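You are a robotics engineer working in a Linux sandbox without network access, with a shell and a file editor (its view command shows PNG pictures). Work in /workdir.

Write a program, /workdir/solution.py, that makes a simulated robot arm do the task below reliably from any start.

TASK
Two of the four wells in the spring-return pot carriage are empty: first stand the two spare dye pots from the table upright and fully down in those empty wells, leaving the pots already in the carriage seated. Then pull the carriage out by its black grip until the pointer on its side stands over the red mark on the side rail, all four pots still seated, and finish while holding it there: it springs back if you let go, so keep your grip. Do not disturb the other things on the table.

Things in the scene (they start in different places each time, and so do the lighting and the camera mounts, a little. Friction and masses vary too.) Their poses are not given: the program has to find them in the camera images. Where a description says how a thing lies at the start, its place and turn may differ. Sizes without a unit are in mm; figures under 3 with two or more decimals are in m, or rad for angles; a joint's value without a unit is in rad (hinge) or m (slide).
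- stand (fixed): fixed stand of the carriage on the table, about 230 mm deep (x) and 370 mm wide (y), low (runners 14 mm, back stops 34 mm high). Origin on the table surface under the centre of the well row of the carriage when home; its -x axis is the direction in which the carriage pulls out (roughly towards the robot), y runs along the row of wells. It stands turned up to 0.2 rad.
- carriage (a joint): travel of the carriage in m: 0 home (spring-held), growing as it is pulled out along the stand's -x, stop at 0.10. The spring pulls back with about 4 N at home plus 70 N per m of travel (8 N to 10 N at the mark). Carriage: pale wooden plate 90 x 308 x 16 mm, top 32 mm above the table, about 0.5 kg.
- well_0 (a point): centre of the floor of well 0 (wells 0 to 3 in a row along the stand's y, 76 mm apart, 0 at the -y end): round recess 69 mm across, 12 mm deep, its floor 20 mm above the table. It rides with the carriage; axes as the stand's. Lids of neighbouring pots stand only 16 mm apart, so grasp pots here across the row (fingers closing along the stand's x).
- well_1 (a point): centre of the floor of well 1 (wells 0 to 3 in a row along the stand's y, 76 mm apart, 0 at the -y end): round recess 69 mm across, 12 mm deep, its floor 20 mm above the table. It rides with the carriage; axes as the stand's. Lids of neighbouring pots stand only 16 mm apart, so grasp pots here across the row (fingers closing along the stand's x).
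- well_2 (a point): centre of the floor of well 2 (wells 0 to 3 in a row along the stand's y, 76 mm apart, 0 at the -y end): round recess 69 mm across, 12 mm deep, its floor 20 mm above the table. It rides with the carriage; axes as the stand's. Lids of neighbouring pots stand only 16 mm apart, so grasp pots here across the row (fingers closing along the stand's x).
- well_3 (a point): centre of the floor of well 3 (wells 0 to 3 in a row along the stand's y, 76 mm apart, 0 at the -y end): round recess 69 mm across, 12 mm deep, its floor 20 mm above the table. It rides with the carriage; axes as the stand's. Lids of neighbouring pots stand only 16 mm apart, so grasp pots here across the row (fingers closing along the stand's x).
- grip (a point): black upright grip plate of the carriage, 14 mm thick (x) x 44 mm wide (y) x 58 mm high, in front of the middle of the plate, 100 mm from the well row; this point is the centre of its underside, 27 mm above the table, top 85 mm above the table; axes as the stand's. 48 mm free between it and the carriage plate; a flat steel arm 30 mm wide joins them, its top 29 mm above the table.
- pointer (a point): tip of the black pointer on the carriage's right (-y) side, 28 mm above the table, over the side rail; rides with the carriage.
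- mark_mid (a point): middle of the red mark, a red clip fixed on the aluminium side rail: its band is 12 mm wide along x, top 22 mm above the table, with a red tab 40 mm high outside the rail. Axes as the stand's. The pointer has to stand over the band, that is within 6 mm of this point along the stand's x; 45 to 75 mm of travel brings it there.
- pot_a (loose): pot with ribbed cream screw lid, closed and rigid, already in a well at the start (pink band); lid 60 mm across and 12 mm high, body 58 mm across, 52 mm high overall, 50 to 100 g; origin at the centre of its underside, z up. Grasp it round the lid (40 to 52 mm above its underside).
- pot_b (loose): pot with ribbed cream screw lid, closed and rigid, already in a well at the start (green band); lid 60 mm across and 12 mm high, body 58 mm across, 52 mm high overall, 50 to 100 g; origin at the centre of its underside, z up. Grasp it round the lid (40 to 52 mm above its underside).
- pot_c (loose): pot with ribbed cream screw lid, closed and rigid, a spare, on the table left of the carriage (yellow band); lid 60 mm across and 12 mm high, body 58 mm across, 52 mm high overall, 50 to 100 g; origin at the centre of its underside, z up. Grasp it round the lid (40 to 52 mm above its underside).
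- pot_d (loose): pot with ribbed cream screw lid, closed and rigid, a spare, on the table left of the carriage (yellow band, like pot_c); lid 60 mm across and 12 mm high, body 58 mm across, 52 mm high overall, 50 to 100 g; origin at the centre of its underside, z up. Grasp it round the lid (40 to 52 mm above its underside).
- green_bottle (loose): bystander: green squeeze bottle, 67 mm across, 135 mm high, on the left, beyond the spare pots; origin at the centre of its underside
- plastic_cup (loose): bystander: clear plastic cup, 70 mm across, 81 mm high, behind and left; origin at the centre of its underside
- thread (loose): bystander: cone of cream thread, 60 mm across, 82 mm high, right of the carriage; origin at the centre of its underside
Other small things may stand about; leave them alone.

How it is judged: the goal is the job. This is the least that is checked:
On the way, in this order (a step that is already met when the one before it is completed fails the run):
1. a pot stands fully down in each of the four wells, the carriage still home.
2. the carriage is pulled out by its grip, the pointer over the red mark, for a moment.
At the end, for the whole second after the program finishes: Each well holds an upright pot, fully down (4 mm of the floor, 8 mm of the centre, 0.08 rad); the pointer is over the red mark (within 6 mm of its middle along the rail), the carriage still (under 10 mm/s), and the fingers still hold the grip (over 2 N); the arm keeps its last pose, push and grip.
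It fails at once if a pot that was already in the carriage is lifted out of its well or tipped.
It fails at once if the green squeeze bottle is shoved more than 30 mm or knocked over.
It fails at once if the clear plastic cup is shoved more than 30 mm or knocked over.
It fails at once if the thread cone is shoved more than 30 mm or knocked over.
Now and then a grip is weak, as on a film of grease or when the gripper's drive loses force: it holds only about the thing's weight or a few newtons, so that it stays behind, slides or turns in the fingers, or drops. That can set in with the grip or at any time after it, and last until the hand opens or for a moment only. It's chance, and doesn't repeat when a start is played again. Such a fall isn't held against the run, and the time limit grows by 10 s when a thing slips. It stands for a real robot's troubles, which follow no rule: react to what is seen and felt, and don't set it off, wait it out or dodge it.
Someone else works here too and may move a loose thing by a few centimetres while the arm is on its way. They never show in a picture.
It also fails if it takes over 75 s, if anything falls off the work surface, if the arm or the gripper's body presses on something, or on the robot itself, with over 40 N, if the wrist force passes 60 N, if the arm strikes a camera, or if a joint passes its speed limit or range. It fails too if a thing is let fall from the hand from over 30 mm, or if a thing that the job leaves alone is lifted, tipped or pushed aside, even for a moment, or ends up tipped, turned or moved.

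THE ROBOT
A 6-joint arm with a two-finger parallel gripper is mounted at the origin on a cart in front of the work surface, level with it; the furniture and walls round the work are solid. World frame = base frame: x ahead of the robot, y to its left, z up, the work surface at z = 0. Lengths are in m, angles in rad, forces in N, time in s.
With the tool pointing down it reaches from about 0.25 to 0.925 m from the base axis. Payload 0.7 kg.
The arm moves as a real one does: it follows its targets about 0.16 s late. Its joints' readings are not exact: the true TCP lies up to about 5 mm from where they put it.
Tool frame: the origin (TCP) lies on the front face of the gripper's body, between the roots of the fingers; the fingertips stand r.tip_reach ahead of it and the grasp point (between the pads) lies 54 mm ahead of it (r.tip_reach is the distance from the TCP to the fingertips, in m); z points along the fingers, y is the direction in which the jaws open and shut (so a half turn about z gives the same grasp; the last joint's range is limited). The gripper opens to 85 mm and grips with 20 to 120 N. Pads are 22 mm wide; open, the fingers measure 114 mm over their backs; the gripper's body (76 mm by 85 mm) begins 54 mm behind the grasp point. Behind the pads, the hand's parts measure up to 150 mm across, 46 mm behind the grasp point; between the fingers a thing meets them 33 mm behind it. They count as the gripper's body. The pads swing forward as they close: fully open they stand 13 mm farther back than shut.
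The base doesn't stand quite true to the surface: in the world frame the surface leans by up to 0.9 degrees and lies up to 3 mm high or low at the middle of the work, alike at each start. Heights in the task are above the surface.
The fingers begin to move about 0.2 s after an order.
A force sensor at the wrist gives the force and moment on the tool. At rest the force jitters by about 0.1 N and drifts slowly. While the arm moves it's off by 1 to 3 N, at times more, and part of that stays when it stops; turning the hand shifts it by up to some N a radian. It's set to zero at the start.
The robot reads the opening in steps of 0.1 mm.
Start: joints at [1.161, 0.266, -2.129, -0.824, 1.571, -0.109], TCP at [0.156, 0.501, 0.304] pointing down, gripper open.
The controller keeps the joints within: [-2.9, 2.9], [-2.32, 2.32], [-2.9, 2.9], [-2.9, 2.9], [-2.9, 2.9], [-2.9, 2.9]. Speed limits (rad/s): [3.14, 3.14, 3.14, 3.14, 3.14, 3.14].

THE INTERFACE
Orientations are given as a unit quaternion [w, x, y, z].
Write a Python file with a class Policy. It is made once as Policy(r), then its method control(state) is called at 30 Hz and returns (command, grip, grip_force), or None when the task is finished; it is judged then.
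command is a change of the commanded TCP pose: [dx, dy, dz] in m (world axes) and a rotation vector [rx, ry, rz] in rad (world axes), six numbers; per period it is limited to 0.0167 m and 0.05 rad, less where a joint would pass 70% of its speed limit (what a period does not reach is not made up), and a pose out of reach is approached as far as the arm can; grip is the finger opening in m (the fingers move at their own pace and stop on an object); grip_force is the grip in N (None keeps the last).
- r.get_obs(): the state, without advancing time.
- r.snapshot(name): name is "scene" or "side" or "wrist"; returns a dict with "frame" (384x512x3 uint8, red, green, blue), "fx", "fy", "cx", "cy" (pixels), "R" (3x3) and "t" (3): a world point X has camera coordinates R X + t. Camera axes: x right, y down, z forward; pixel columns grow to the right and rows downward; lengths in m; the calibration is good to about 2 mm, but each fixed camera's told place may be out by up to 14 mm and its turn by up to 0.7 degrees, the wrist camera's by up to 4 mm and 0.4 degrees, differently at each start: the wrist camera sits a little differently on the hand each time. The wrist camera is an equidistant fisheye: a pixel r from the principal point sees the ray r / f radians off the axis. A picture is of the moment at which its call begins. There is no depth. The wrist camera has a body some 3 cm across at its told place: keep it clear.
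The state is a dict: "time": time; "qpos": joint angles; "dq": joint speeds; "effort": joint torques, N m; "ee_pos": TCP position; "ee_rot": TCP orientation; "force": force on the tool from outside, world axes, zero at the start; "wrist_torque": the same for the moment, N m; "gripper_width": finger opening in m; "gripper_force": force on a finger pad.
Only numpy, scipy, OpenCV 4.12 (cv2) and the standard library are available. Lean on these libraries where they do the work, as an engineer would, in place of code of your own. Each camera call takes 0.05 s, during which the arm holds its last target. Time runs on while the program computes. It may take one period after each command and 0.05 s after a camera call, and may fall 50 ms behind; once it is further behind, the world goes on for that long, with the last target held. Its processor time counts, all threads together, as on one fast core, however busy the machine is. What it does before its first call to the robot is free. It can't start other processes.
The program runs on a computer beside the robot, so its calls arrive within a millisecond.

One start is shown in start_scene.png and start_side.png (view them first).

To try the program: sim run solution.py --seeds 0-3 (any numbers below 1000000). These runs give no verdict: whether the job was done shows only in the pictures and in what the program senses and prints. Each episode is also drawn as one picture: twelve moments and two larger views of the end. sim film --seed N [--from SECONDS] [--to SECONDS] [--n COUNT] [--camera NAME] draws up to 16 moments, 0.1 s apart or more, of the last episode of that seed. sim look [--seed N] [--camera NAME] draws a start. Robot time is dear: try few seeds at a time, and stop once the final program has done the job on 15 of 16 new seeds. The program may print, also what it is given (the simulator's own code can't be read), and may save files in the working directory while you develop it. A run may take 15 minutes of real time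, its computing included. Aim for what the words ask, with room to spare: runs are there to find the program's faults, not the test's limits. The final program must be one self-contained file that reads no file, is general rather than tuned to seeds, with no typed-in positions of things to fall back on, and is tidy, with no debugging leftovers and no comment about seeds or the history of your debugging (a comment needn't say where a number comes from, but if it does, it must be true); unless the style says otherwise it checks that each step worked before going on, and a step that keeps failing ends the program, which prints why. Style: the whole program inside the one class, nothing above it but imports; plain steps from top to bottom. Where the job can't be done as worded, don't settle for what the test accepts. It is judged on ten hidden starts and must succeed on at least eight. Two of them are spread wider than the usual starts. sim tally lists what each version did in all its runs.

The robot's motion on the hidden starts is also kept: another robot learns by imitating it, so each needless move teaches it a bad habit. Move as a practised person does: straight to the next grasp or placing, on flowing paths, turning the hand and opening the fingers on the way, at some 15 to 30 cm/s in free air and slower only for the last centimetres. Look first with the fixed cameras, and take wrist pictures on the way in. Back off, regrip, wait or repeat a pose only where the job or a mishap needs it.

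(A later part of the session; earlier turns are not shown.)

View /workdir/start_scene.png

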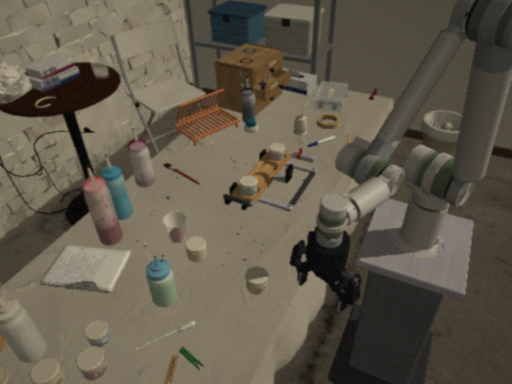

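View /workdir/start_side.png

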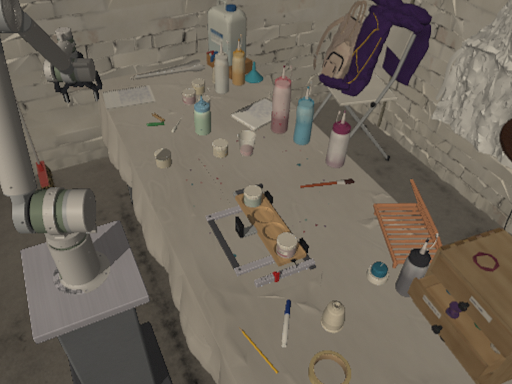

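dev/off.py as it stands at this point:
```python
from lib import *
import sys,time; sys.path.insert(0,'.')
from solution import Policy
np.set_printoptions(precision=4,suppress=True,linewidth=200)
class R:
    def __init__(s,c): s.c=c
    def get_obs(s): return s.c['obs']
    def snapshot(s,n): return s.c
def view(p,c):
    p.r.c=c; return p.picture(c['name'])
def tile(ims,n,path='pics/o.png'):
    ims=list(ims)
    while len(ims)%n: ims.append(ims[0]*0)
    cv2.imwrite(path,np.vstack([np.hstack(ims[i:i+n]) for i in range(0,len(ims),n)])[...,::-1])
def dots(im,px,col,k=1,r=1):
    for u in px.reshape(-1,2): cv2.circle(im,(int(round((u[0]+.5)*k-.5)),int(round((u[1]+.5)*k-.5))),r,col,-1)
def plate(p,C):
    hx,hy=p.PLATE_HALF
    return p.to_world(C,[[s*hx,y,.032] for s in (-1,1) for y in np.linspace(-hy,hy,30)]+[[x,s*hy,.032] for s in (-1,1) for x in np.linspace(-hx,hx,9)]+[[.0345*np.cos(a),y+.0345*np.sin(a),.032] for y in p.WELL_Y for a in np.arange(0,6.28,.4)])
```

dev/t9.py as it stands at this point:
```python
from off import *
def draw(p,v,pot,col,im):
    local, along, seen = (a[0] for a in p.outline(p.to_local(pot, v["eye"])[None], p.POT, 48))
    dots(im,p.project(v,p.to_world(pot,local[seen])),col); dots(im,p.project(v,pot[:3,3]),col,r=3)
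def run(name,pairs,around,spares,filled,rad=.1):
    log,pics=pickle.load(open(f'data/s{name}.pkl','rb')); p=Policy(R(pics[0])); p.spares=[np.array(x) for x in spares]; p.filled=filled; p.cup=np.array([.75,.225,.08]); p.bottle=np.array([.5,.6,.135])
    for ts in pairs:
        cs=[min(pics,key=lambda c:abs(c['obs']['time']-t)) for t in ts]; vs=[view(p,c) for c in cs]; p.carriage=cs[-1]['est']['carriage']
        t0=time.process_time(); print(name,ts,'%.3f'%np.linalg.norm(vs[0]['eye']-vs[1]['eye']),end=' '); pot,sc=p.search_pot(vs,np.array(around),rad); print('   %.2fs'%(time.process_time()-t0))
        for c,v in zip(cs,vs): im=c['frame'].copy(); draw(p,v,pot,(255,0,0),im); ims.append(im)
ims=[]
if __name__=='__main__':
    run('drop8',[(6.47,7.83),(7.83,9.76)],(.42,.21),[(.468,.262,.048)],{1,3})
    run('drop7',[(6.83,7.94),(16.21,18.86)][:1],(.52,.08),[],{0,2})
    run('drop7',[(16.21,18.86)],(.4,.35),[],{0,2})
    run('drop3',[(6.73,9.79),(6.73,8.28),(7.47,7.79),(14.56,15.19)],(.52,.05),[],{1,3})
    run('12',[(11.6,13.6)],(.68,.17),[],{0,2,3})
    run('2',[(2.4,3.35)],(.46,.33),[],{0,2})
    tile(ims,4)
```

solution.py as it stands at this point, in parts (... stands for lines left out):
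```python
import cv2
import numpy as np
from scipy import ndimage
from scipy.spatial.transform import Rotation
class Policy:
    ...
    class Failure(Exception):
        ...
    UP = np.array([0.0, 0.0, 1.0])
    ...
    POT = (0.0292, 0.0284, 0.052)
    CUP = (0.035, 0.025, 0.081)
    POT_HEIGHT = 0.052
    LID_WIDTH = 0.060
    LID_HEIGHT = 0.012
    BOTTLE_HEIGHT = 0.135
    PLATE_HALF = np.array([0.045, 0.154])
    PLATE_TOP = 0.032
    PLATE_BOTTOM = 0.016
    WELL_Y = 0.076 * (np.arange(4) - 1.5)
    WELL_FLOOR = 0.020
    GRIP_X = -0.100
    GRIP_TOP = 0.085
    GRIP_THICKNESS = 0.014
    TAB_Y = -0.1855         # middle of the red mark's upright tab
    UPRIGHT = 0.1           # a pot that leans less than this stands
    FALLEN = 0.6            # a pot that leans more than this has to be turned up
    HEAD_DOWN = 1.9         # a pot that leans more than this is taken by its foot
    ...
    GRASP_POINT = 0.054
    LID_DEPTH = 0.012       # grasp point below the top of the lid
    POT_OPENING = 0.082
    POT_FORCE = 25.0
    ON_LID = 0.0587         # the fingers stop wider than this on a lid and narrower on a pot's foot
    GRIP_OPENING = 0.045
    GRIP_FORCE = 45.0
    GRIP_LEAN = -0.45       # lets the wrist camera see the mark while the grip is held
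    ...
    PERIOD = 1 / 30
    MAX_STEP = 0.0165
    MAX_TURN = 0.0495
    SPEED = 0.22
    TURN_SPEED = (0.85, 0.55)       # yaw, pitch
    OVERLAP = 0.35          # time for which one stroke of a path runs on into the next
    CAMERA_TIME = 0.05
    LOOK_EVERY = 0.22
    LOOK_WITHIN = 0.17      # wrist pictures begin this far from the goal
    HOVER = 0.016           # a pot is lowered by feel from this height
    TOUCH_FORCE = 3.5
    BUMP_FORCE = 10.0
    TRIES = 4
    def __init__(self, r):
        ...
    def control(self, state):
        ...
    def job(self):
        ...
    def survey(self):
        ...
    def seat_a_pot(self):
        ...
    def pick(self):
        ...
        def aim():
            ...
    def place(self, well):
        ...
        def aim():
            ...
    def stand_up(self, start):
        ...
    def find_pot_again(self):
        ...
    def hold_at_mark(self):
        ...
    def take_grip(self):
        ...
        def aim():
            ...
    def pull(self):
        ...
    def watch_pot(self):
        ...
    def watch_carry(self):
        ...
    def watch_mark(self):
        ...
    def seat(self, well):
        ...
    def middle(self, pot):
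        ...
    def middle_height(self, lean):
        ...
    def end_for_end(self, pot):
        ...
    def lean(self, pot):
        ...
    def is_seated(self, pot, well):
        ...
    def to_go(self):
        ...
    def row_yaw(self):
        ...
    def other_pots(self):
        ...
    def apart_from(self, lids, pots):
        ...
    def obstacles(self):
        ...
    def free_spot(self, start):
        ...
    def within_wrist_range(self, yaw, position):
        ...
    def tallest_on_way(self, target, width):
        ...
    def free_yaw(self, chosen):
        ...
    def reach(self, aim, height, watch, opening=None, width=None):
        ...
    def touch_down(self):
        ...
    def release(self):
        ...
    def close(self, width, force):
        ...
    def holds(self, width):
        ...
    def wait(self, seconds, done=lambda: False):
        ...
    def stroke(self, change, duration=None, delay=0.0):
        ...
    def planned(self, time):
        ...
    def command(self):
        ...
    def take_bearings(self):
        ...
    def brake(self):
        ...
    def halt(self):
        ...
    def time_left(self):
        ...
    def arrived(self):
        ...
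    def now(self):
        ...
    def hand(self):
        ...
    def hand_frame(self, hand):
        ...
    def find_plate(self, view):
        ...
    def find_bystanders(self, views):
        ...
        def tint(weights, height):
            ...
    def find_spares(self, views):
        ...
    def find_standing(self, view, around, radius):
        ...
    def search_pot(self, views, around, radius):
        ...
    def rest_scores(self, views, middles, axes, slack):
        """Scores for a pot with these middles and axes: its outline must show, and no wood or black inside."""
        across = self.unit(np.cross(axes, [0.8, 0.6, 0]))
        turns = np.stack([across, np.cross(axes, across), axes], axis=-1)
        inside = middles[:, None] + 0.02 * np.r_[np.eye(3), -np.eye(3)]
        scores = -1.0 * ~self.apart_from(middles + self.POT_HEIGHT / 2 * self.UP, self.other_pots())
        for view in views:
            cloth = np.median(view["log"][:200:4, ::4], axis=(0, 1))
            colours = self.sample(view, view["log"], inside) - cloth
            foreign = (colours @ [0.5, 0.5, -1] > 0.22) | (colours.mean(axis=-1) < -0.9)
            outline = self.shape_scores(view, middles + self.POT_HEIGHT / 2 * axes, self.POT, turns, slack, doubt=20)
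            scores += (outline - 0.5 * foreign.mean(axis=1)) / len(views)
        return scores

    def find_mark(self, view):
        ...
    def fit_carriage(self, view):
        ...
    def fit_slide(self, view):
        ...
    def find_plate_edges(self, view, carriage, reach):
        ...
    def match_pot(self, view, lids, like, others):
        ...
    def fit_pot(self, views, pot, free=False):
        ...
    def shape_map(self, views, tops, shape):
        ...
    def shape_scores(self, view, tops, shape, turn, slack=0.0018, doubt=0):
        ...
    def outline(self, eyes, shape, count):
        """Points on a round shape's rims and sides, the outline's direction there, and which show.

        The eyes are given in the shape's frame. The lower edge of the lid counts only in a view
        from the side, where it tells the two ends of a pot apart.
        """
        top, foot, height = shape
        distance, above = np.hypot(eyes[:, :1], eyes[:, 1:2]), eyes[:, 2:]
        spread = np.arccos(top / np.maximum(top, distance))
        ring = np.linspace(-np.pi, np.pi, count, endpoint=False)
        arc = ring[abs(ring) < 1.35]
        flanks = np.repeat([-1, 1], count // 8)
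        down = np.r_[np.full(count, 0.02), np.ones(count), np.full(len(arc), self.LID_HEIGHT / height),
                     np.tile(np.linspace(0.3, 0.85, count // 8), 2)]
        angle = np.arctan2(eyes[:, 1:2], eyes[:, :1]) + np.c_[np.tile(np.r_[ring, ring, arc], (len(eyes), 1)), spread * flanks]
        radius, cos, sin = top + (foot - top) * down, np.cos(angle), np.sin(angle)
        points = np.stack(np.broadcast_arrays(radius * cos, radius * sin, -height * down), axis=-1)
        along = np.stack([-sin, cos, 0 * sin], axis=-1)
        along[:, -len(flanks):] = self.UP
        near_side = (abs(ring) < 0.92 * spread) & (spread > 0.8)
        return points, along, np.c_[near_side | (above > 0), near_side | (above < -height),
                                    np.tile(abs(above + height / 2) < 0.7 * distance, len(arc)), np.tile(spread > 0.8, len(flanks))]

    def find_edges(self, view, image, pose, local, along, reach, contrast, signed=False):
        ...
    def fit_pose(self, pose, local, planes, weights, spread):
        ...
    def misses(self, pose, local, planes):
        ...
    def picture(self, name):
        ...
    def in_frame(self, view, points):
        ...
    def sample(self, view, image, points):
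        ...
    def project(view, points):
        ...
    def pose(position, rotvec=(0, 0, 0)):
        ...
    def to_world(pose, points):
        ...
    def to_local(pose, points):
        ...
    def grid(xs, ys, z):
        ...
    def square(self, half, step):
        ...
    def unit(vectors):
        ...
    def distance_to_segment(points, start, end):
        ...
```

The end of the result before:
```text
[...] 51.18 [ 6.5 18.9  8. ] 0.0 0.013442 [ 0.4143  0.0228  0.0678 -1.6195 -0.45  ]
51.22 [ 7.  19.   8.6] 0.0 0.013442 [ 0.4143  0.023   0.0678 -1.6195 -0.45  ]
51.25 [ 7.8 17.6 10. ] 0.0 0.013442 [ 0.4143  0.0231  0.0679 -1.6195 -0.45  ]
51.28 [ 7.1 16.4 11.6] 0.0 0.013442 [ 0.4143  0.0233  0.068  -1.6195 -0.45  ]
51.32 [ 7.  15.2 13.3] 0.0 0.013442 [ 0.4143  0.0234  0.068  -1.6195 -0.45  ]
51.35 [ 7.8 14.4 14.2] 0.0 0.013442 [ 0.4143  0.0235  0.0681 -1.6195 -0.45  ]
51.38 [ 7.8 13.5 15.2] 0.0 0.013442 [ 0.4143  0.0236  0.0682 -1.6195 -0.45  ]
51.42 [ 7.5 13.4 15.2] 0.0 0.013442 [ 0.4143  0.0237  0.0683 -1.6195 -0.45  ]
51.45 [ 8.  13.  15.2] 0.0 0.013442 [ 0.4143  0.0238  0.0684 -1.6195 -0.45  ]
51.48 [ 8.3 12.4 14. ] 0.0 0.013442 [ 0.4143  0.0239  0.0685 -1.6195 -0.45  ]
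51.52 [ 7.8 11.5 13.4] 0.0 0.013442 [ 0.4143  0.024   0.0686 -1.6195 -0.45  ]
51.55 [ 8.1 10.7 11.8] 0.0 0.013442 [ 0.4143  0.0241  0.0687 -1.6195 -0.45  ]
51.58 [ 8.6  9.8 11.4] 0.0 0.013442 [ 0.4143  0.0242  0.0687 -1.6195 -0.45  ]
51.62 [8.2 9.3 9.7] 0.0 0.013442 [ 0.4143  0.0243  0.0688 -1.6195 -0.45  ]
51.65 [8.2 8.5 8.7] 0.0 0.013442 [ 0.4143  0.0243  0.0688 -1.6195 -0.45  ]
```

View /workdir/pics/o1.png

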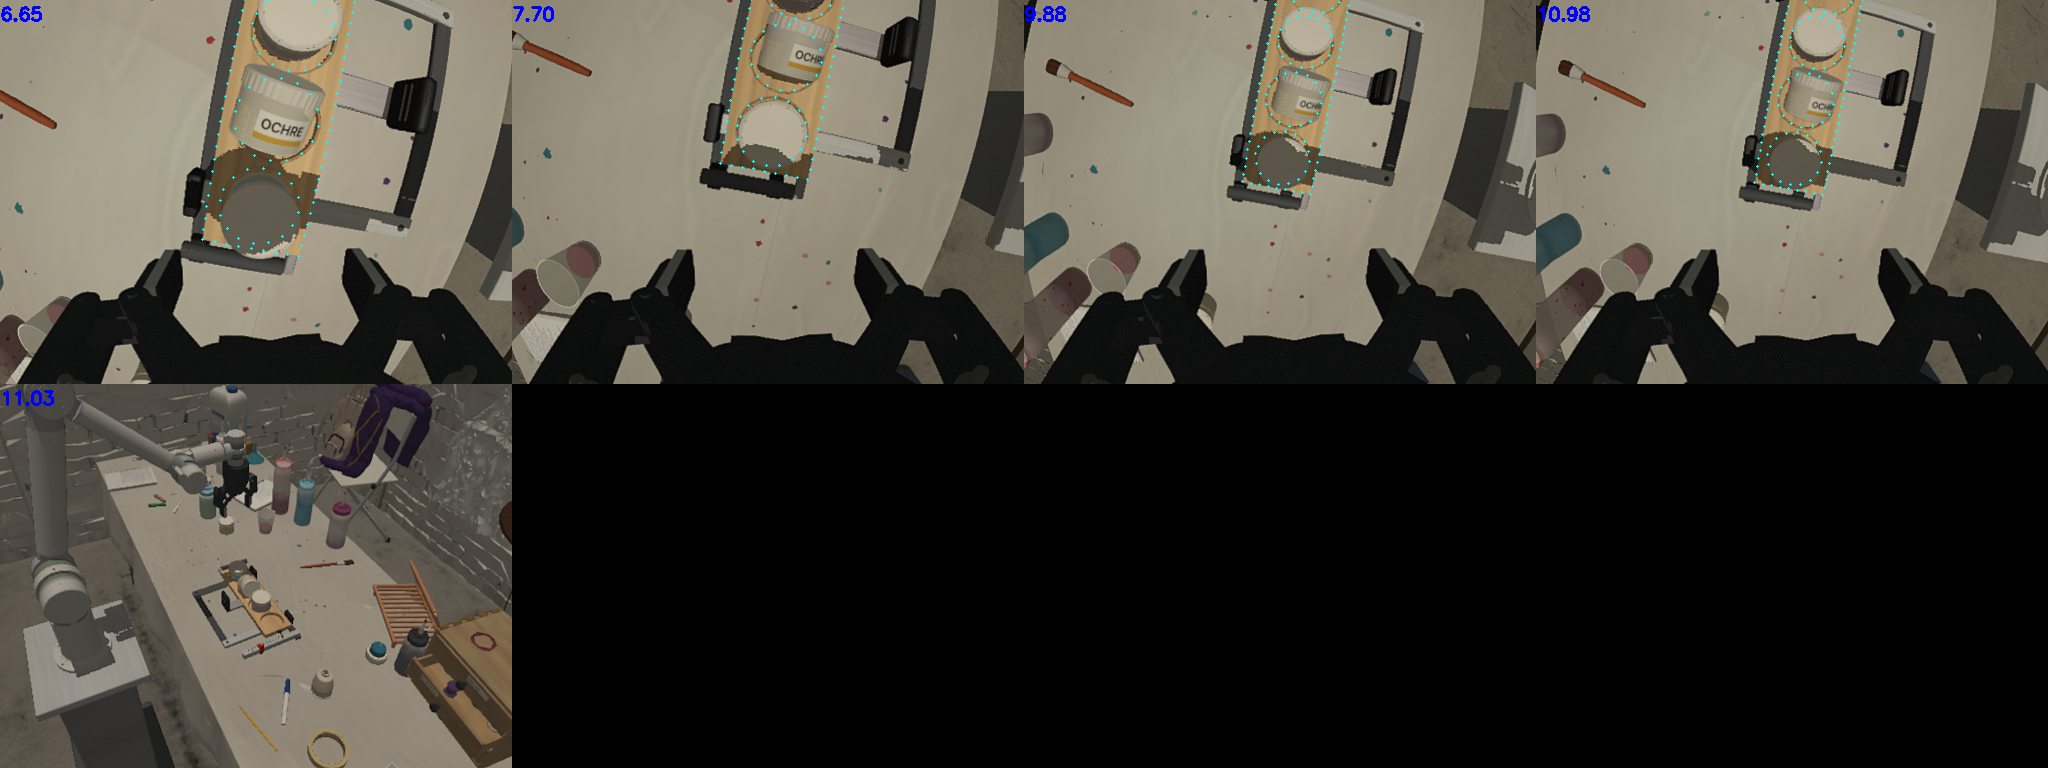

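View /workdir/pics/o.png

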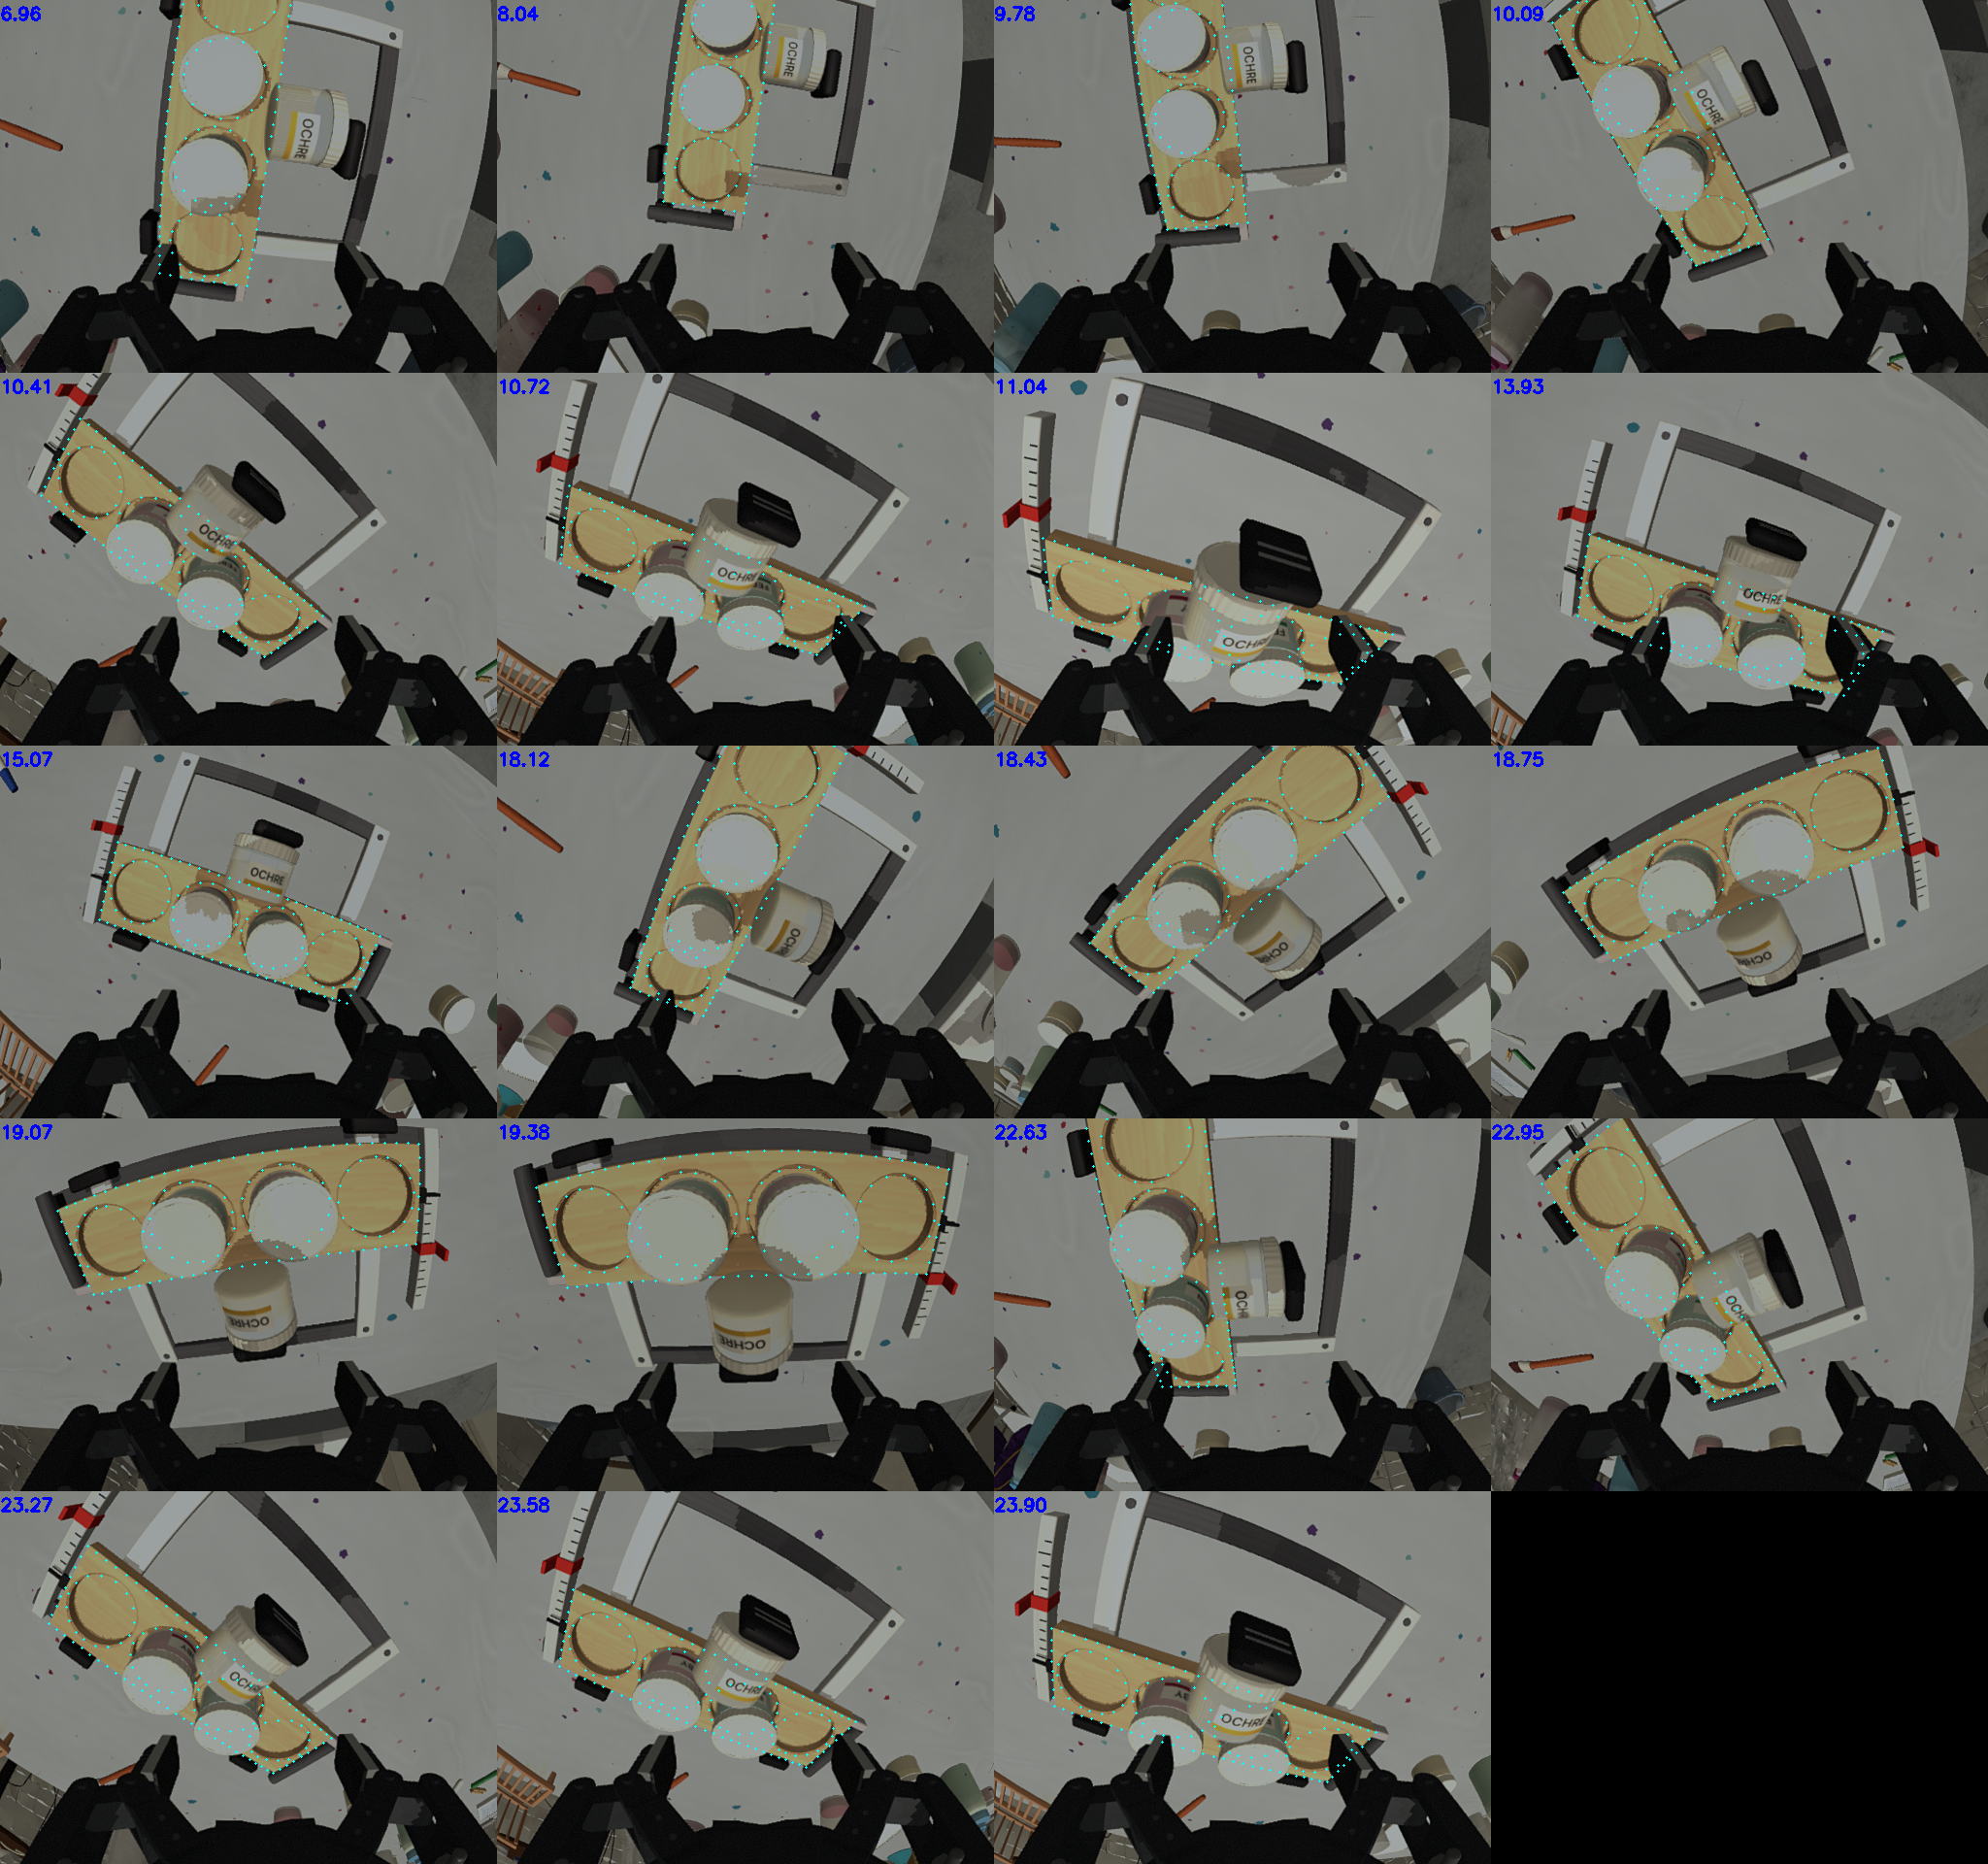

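```bash
cd /workdir && cat > dev/t9.py <<'EOF'
from off import *
def draw(p,v,pot,col,im):
    local, along, seen = (a[0] for a in p.outline(p.to_local(pot, v["eye"])[None], p.POT, 48))
    dots(im,p.project(v,p.to_world(pot,local[seen])),col); dots(im,p.project(v,pot[:3,3]),col,r=3)
def run(name,pairs,around,spares,filled,rad=.1):
    log,pics=pickle.load(open(f'data/s{name}.pkl','rb')); p=Policy(R(pics[0])); p.spares=[np.array(x) for x in spares]; p.filled=filled; p.cup=np.array([.75,.225,.08]); p.bottle=np.array([.5,.6,.135])
    for ts in pairs:
        cs=[min(pics,key=lambda c:abs(c['obs']['time']-t)) for t in ts]; vs=[view(p,c) for c in cs]; p.carriage=cs[-1]['est']['carriage']
        t0=time.process_time(); print(name,ts,'%.3f'%np.linalg.norm(vs[0]['eye']-vs[1]['eye']),end=' '); pot=p.search_pot(vs,np.array(around),rad); print('   %.2fs'%(time.process_time()-t0))
        for c,v in list(zip(cs,vs))[:1]:
            im=c['frame'].copy()
            if pot is not None: draw(p,v,pot,(255,0,0),im)
            ims.append(im)
ims=[]
if __name__=='__main__':
    run('drop8',[(6.47,7.83),(7.83,9.76)],(.42,.21),[(.468,.262,.048)],{1,3})
    run('drop7',[(6.83,7.94),(16.21,18.86)][:1],(.52,.08),[],{0,2})
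    run('drop7',[(16.21,18.86)],(.4,.35),[],{0,2})
    run('drop3',[(6.73,9.79),(6.73,8.28),(7.47,7.79),(14.56,15.19)],(.52,.05),[],{1,3})
    run('drop3b',[(6.65,7.7)],(.52,.09),[],{1,3},.09)
    run('drop3b',[(7.7,9.88),(6.65,7.7,9.88)],(.52,.09),[],{1,3},.18)
    run('drop6b',[(6.96,8.04),(13.93,15.07)],(.53,.05),[],{1,2},.09)
    run('7',[(6.8,7.9),(7.9,9.9),(6.8,7.9,9.9)],(.52,.08),[],{0,2},.18)
    run('12',[(11.6,13.6)],(.68,.17),[],{0,2,3})
    run('2',[(2.4,3.35)],(.46,.33),[],{0,2})
    tile(ims,4)
EOF
python3 - <<'EOF'
s=open('/workdir/solution.py').read()
a='''        scores = -1.0 * ~self.apart_from(middles + self.POT_HEIGHT / 2 * self.UP, self.other_pots())
'''
b='''        possible = self.apart_from(middles + self.POT_HEIGHT / 2 * self.UP, self.other_pots())
        scores = -1.0 * ~(possible & (middles[:, 2] > self.carriage[2, 3] + 0.02))
'''
assert a in s
open('/workdir/solution.py','w').write(s.replace(a,b))
EOF
python3 dev/t9.py | sed 's/np.float64//g'
```

View /workdir/pics/o.png

```text
drop8 (6.47, 7.83) 0.077 search 7.83 0.33 [(0.71), (0.61), (0.39)] [0.3854 0.2555 0.0239] [-0.1257  0.9919  0.0198]
   1.25s
drop8 (7.83, 9.76) 0.047 search 9.76 0.36 [(0.66), (0.57), (0.39)] [0.3835 0.2542 0.0242] [-0.126   0.9919  0.0134]
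   0.99s
drop7 (6.83, 7.94) 0.089 search 7.94 0.44 [(0.68), (0.7), (0.41)] [0.5334 0.126  0.0246] [ 0.3565 -0.9332 -0.0456]
   1.04s
drop7 (16.21, 18.86) 0.130 search 18.86 0.44 [(0.65), (0.67), (0.59)] [0.3796 0.3761 0.019 ] [0.0838 0.0242 0.9962]
   0.96s
drop3 (6.73, 9.79) 0.106 search 9.79 0.44 [(0.52), (0.34), (0.09)] [ 0.5978 -0.0392  0.0064] [-0.9913 -0.0304 -0.128 ]
   0.96s
drop3 (6.73, 8.28) 0.073 search 8.28 0.49 [(0.66), (0.54), (0.35)] [0.5321 0.0075 0.0534] [-0.6625 -0.7258 -0.1851]
   0.97s
drop3 (7.47, 7.79) 0.049 search 7.79 0.48 [(0.77), (0.58), (0.55)] [0.5327 0.0088 0.0531] [-0.6652 -0.7079 -0.2374]
   0.94s
drop3 (14.56, 15.19) 0.056 search 15.19 0.35 [(0.62), (0.57), (0.12)] [0.5143 0.0466 0.0305] [0.2142 0.7164 0.664 ]
   0.95s
drop3b (6.65, 7.7) 0.077 search 7.7 0.45 [(0.55), (0.36), (0.12)] [ 0.5962 -0.0008  0.008 ] [-0.992  -0.0309 -0.1226]
   0.94s
drop3b (7.7, 9.88) 0.089 search 9.88 0.44 [(0.51), (0.33), (0.13)] [ 0.5961 -0.015   0.0112] [-0.9923 -0.0306 -0.1204]
   0.90s
drop3b (6.65, 7.7, 9.88) 0.077 search 9.88 0.42 [(0.5), (0.33), (0.08)] [0.5949 0.0185 0.013 ] [-0.9925 -0.0318 -0.1179]
   1.39s
drop6b (6.96, 8.04) 0.078 search 8.04 0.47 [(0.7), (0.59), (0.44)] [0.5016 0.0064 0.051 ] [-0.9974  0.0233  0.0683]
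   0.99s
drop6b (13.93, 15.07) 0.080 search 15.07 0.42 [(0.53), (0.58), (0.41)] [0.5092 0.0153 0.0567] [ 0.9868 -0.0605  0.1501]
   0.93s
7 (6.8, 7.9) 0.079 search 7.72 0.35 [(0.48), (0.33), (0.19)] [0.5344 0.0139 0.0103] [-0.9606  0.1499 -0.2342]
   0.97s
7 (7.9, 9.9) 0.084 search 9.81 0.46 [(0.63), (0.43), (0.44)] [0.609  0.1594 0.0211] [-0.3688  0.9272  0.0649]
   0.92s
7 (6.8, 7.9, 9.9) 0.079 search 9.81 0.35 [(0.48), (0.31), (0.06)] [0.4375 0.0061 0.0308] [ 0.9908 -0.1011 -0.0896]
   1.42s
12 (11.6, 13.6) 0.115 search 13.62 0.54 [(0.78), (0.72), (0.7)] [0.6871 0.1702 0.0228] [ 0. -0.  1.]
   0.93s
2 (2.4, 3.35) 0.148 search 3.35 0.52 [(0.7), (0.7), (0.67)] [0.4668 0.3358 0.021 ] [-0.0658 -0.0736  0.9951]
   0.93s
```

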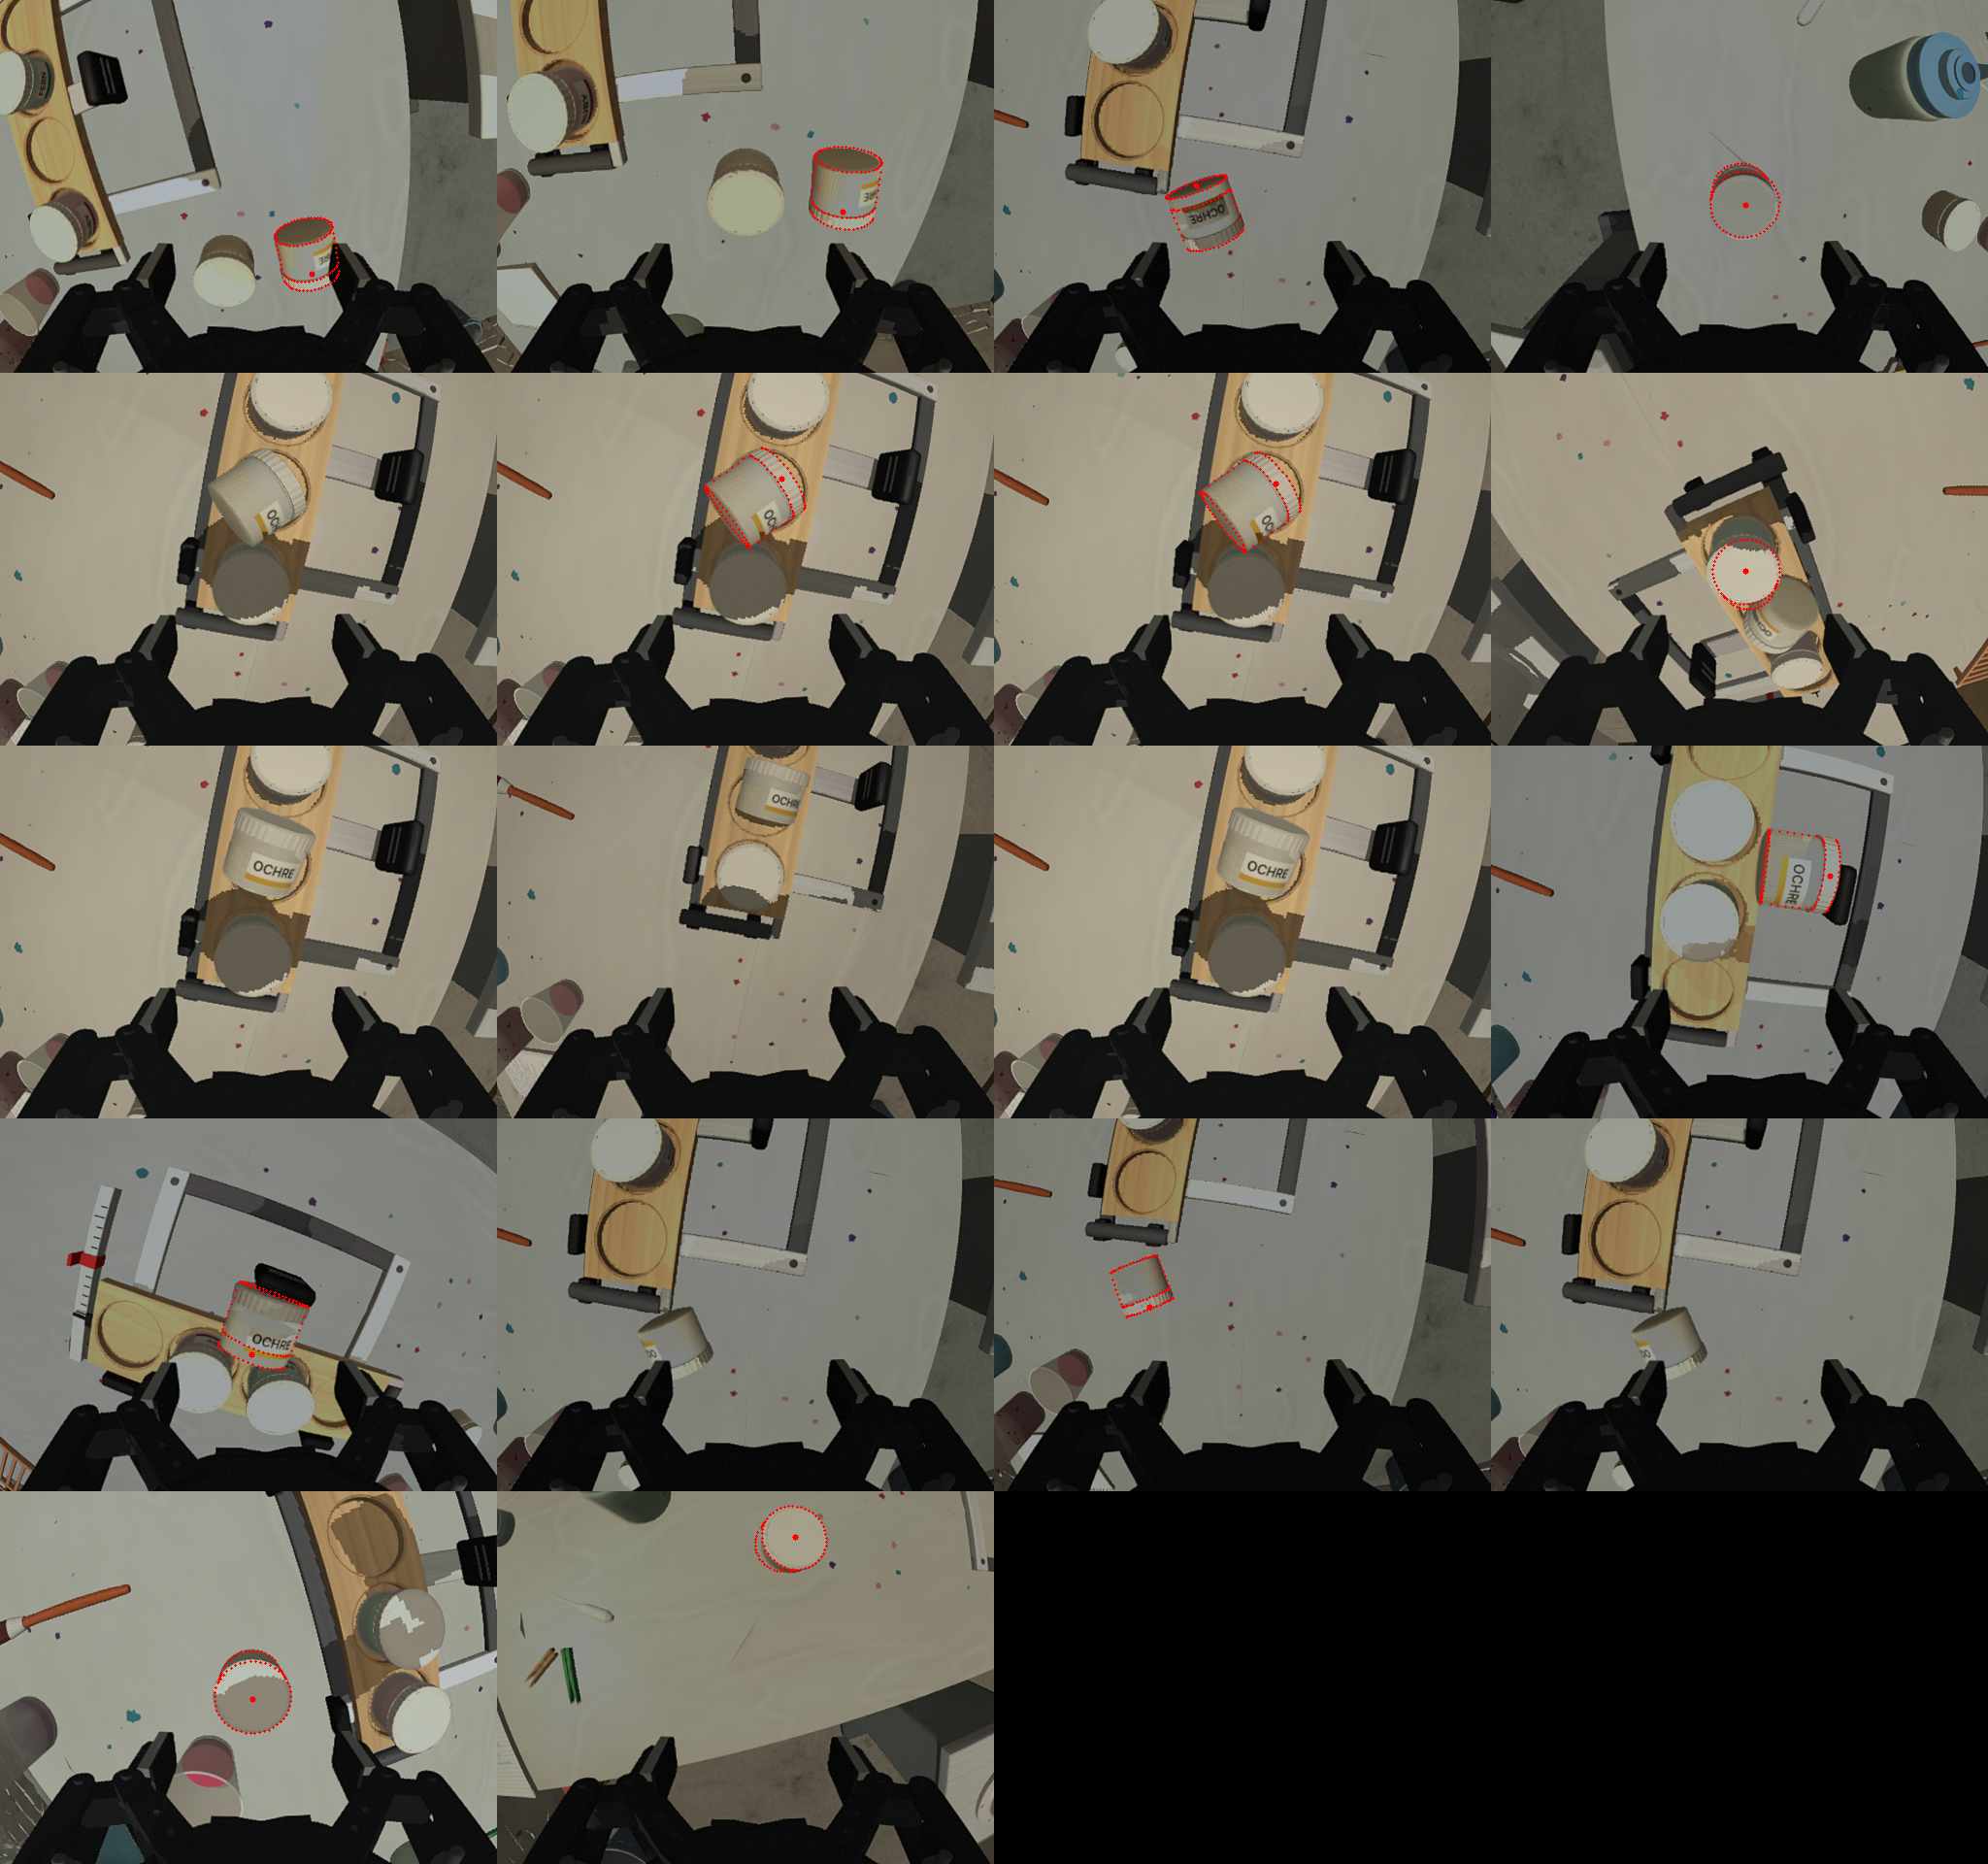

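```bash
cd /workdir && cp solution.py dev/sol_b.py && python3 - <<'EOF'
s=open('/workdir/solution.py').read()
def rep(a,b):
    global s
    assert s.count(a)==1,(s.count(a),a)
    s=s.replace(a,b)
rep('''np.c_[near_side | (above > 0), near_side | (above < -height),''','''np.c_[near_side | (above > 0.2 * distance), near_side | (above + height < -0.2 * distance),''')
open('/workdir/solution.py','w').write(s)
EOF
python3 dev/t9.py | sed 's/np.float64//g' | grep search; sed -i 's|count // 8|count // 5|g' solution.py;  python3 dev/t9.py | sed 's/np.float64//g' | grep search
```

```text
drop8 (6.47, 7.83) 0.077 search 7.83 0.31 [(0.72), (0.6), (0.36)] [0.3855 0.2555 0.0239] [-0.123   0.9922  0.0198]
drop8 (7.83, 9.76) 0.047 search 9.76 0.28 [(0.31), (0.35), (0.05)] [0.3828 0.2691 0.0174] [ 0.2177 -0.5739  0.7895]
drop7 (6.83, 7.94) 0.089 search 7.94 0.42 [(0.49), (0.39), (0.4)] [0.5324 0.13   0.0191] [-0.  0.  1.]
drop7 (16.21, 18.86) 0.130 search 18.86 0.47 [(0.66), (0.67), (0.66)] [0.3808 0.3749 0.0167] [0.0051 0.0119 0.9999]
drop3 (6.73, 9.79) 0.106 search 9.79 0.42 [(0.6), (0.6), (0.42)] [0.5262 0.0007 0.06  ] [0.2653 0.0931 0.9597]
drop3 (6.73, 8.28) 0.073 search 8.28 0.48 [(0.66), (0.46), (0.34)] [0.534  0.0093 0.0544] [-0.6561 -0.6823 -0.3225]
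drop3 (7.47, 7.79) 0.049 search 7.79 0.45 [(0.78), (0.53), (0.57)] [0.5334 0.0093 0.0547] [-0.6595 -0.6955 -0.285 ]
drop3 (14.56, 15.19) 0.056 search 15.19 0.34 [(0.58), (0.55), (0.16)] [0.5143 0.0463 0.0296] [0.2351 0.7016 0.6727]
drop3b (6.65, 7.7) 0.077 search 7.7 0.37 [(0.54), (0.28), (0.12)] [0.5966 0.003  0.0056] [-0.9912 -0.0298 -0.1291]
drop3b (7.7, 9.88) 0.089 search 9.88 0.36 [(0.5), (0.56), (0.47)] [0.5134 0.0001 0.0475] [-0. -0.  1.]
drop3b (6.65, 7.7, 9.88) 0.077 search 9.88 0.35 [(0.53), (0.27), (0.11)] [ 0.5957 -0.0003  0.0118] [-0.992  -0.0316 -0.1221]
drop6b (6.96, 8.04) 0.078 search 8.04 0.48 [(0.68), (0.55), (0.48)] [0.5054 0.0054 0.0556] [-0.9981  0.0213 -0.0583]
drop6b (13.93, 15.07) 0.080 search 15.07 0.36 [(0.55), (0.64), (0.37)] [0.5079 0.0151 0.0571] [ 0.9941 -0.046   0.098 ]
7 (6.8, 7.9) 0.079 search 7.72 0.28 [(0.35), (0.17), (0.09)] [0.4796 0.0181 0.0438] [-0.9909  0.0908  0.0992]
7 (7.9, 9.9) 0.084 search 9.81 0.35 [(0.59), (0.54), (0.44)] [0.6116 0.1603 0.0132] [-0.1688 -0.1315  0.9768]
7 (6.8, 7.9, 9.9) 0.079 search 9.81 0.28 [(0.4), (0.18), (0.09)] [0.636  0.1206 0.0254] [-0.0632 -0.9625 -0.2638]
12 (11.6, 13.6) 0.115 search 13.62 0.52 [(0.74), (0.74), (0.7)] [0.6873 0.17   0.0232] [ 0.0223 -0.0082  0.9997]
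2 (2.4, 3.35) 0.148 search 3.35 0.48 [(0.7), (0.71), (0.69)] [0.467  0.3355 0.0212] [-0.0748 -0.0594  0.9954]
drop8 (6.47, 7.83) 0.077 search 7.83 0.27 [(0.7), (0.69), (0.79)] [0.4696 0.2639 0.0229] [ 0.     -0.0001  1.    ]
drop8 (7.83, 9.76) 0.047 search 9.76 0.34 [(0.63), (0.49), (0.38)] [0.3837 0.2549 0.0238] [-0.1073  0.9937  0.0323]
drop7 (6.83, 7.94) 0.089 search 7.94 0.43 [(0.63), (0.68), (0.31)] [0.5329 0.1259 0.0252] [ 0.3691 -0.9275 -0.0593]
drop7 (16.21, 18.86) 0.130 search 18.86 0.47 [(0.67), (0.65), (0.66)] [0.3808 0.3747 0.0171] [0.0062 0.0059 1.    ]
drop3 (6.73, 9.79) 0.106 search 9.79 0.42 [(0.61), (0.6), (0.48)] [0.5242 0.0003 0.0498] [0.2518 0.069  0.9653]
drop3 (6.73, 8.28) 0.073 search 8.28 0.37 [(0.42), (0.45), (0.26)] [0.5322 0.0078 0.0659] [-0.1453 -0.0767  0.9864]
drop3 (7.47, 7.79) 0.049 search 7.79 0.42 [(0.56), (0.54), (0.36)] [ 0.5257 -0.0011  0.049 ] [0.1583 0.191  0.9687]
drop3 (14.56, 15.19) 0.056 search 15.19 0.37 [(0.5), (0.49), (0.11)] [0.5324 0.0056 0.0534] [0.6981 0.6792 0.2267]
drop3b (6.65, 7.7) 0.077 search 7.7 0.34 [(0.52), (0.25), (0.11)] [ 0.5965 -0.0022  0.0069] [-0.9912 -0.0297 -0.1294]
drop3b (7.7, 9.88) 0.089 search 9.88 0.39 [(0.51), (0.54), (0.39)] [ 0.5224 -0.0046  0.0374] [-0.2789  0.0471  0.9592]
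drop3b (6.65, 7.7, 9.88) 0.077 search 9.88 0.34 [(0.48), (0.24), (0.1)] [ 0.5962 -0.0138  0.0109] [-0.9924 -0.0314 -0.119 ]
drop6b (6.96, 8.04) 0.078 search 8.04 0.46 [(0.66), (0.53), (0.46)] [0.5056 0.0054 0.0557] [-0.9973  0.0314 -0.0665]
drop6b (13.93, 15.07) 0.080 search 15.07 0.45 [(0.55), (0.65), (0.4)] [0.5077 0.0151 0.0574] [ 0.9948 -0.0426  0.0929]
7 (6.8, 7.9) 0.079 search 7.72 0.27 [(0.35), (0.2), (0.07)] [0.6099 0.1195 0.052 ] [-0.2109 -0.9734 -0.09  ]
7 (7.9, 9.9) 0.084 search 9.81 0.36 [(0.54), (0.19), (0.12)] [0.6131 0.1492 0.0206] [ 0.388  -0.9158 -0.1035]
7 (6.8, 7.9, 9.9) 0.079 search 9.81 0.26 [(0.36), (0.36), (0.05)] [0.609  0.145  0.0384] [-0.3886  0.3236  0.8627]
12 (11.6, 13.6) 0.115 search 13.62 0.53 [(0.73), (0.68), (0.69)] [0.6873 0.1701 0.0231] [ 0.0217 -0.0097  0.9997]
2 (2.4, 3.35) 0.148 search 3.35 0.48 [(0.71), (0.68), (0.62)] [0.4659 0.3334 0.0192] [-0.  0.  1.]
```

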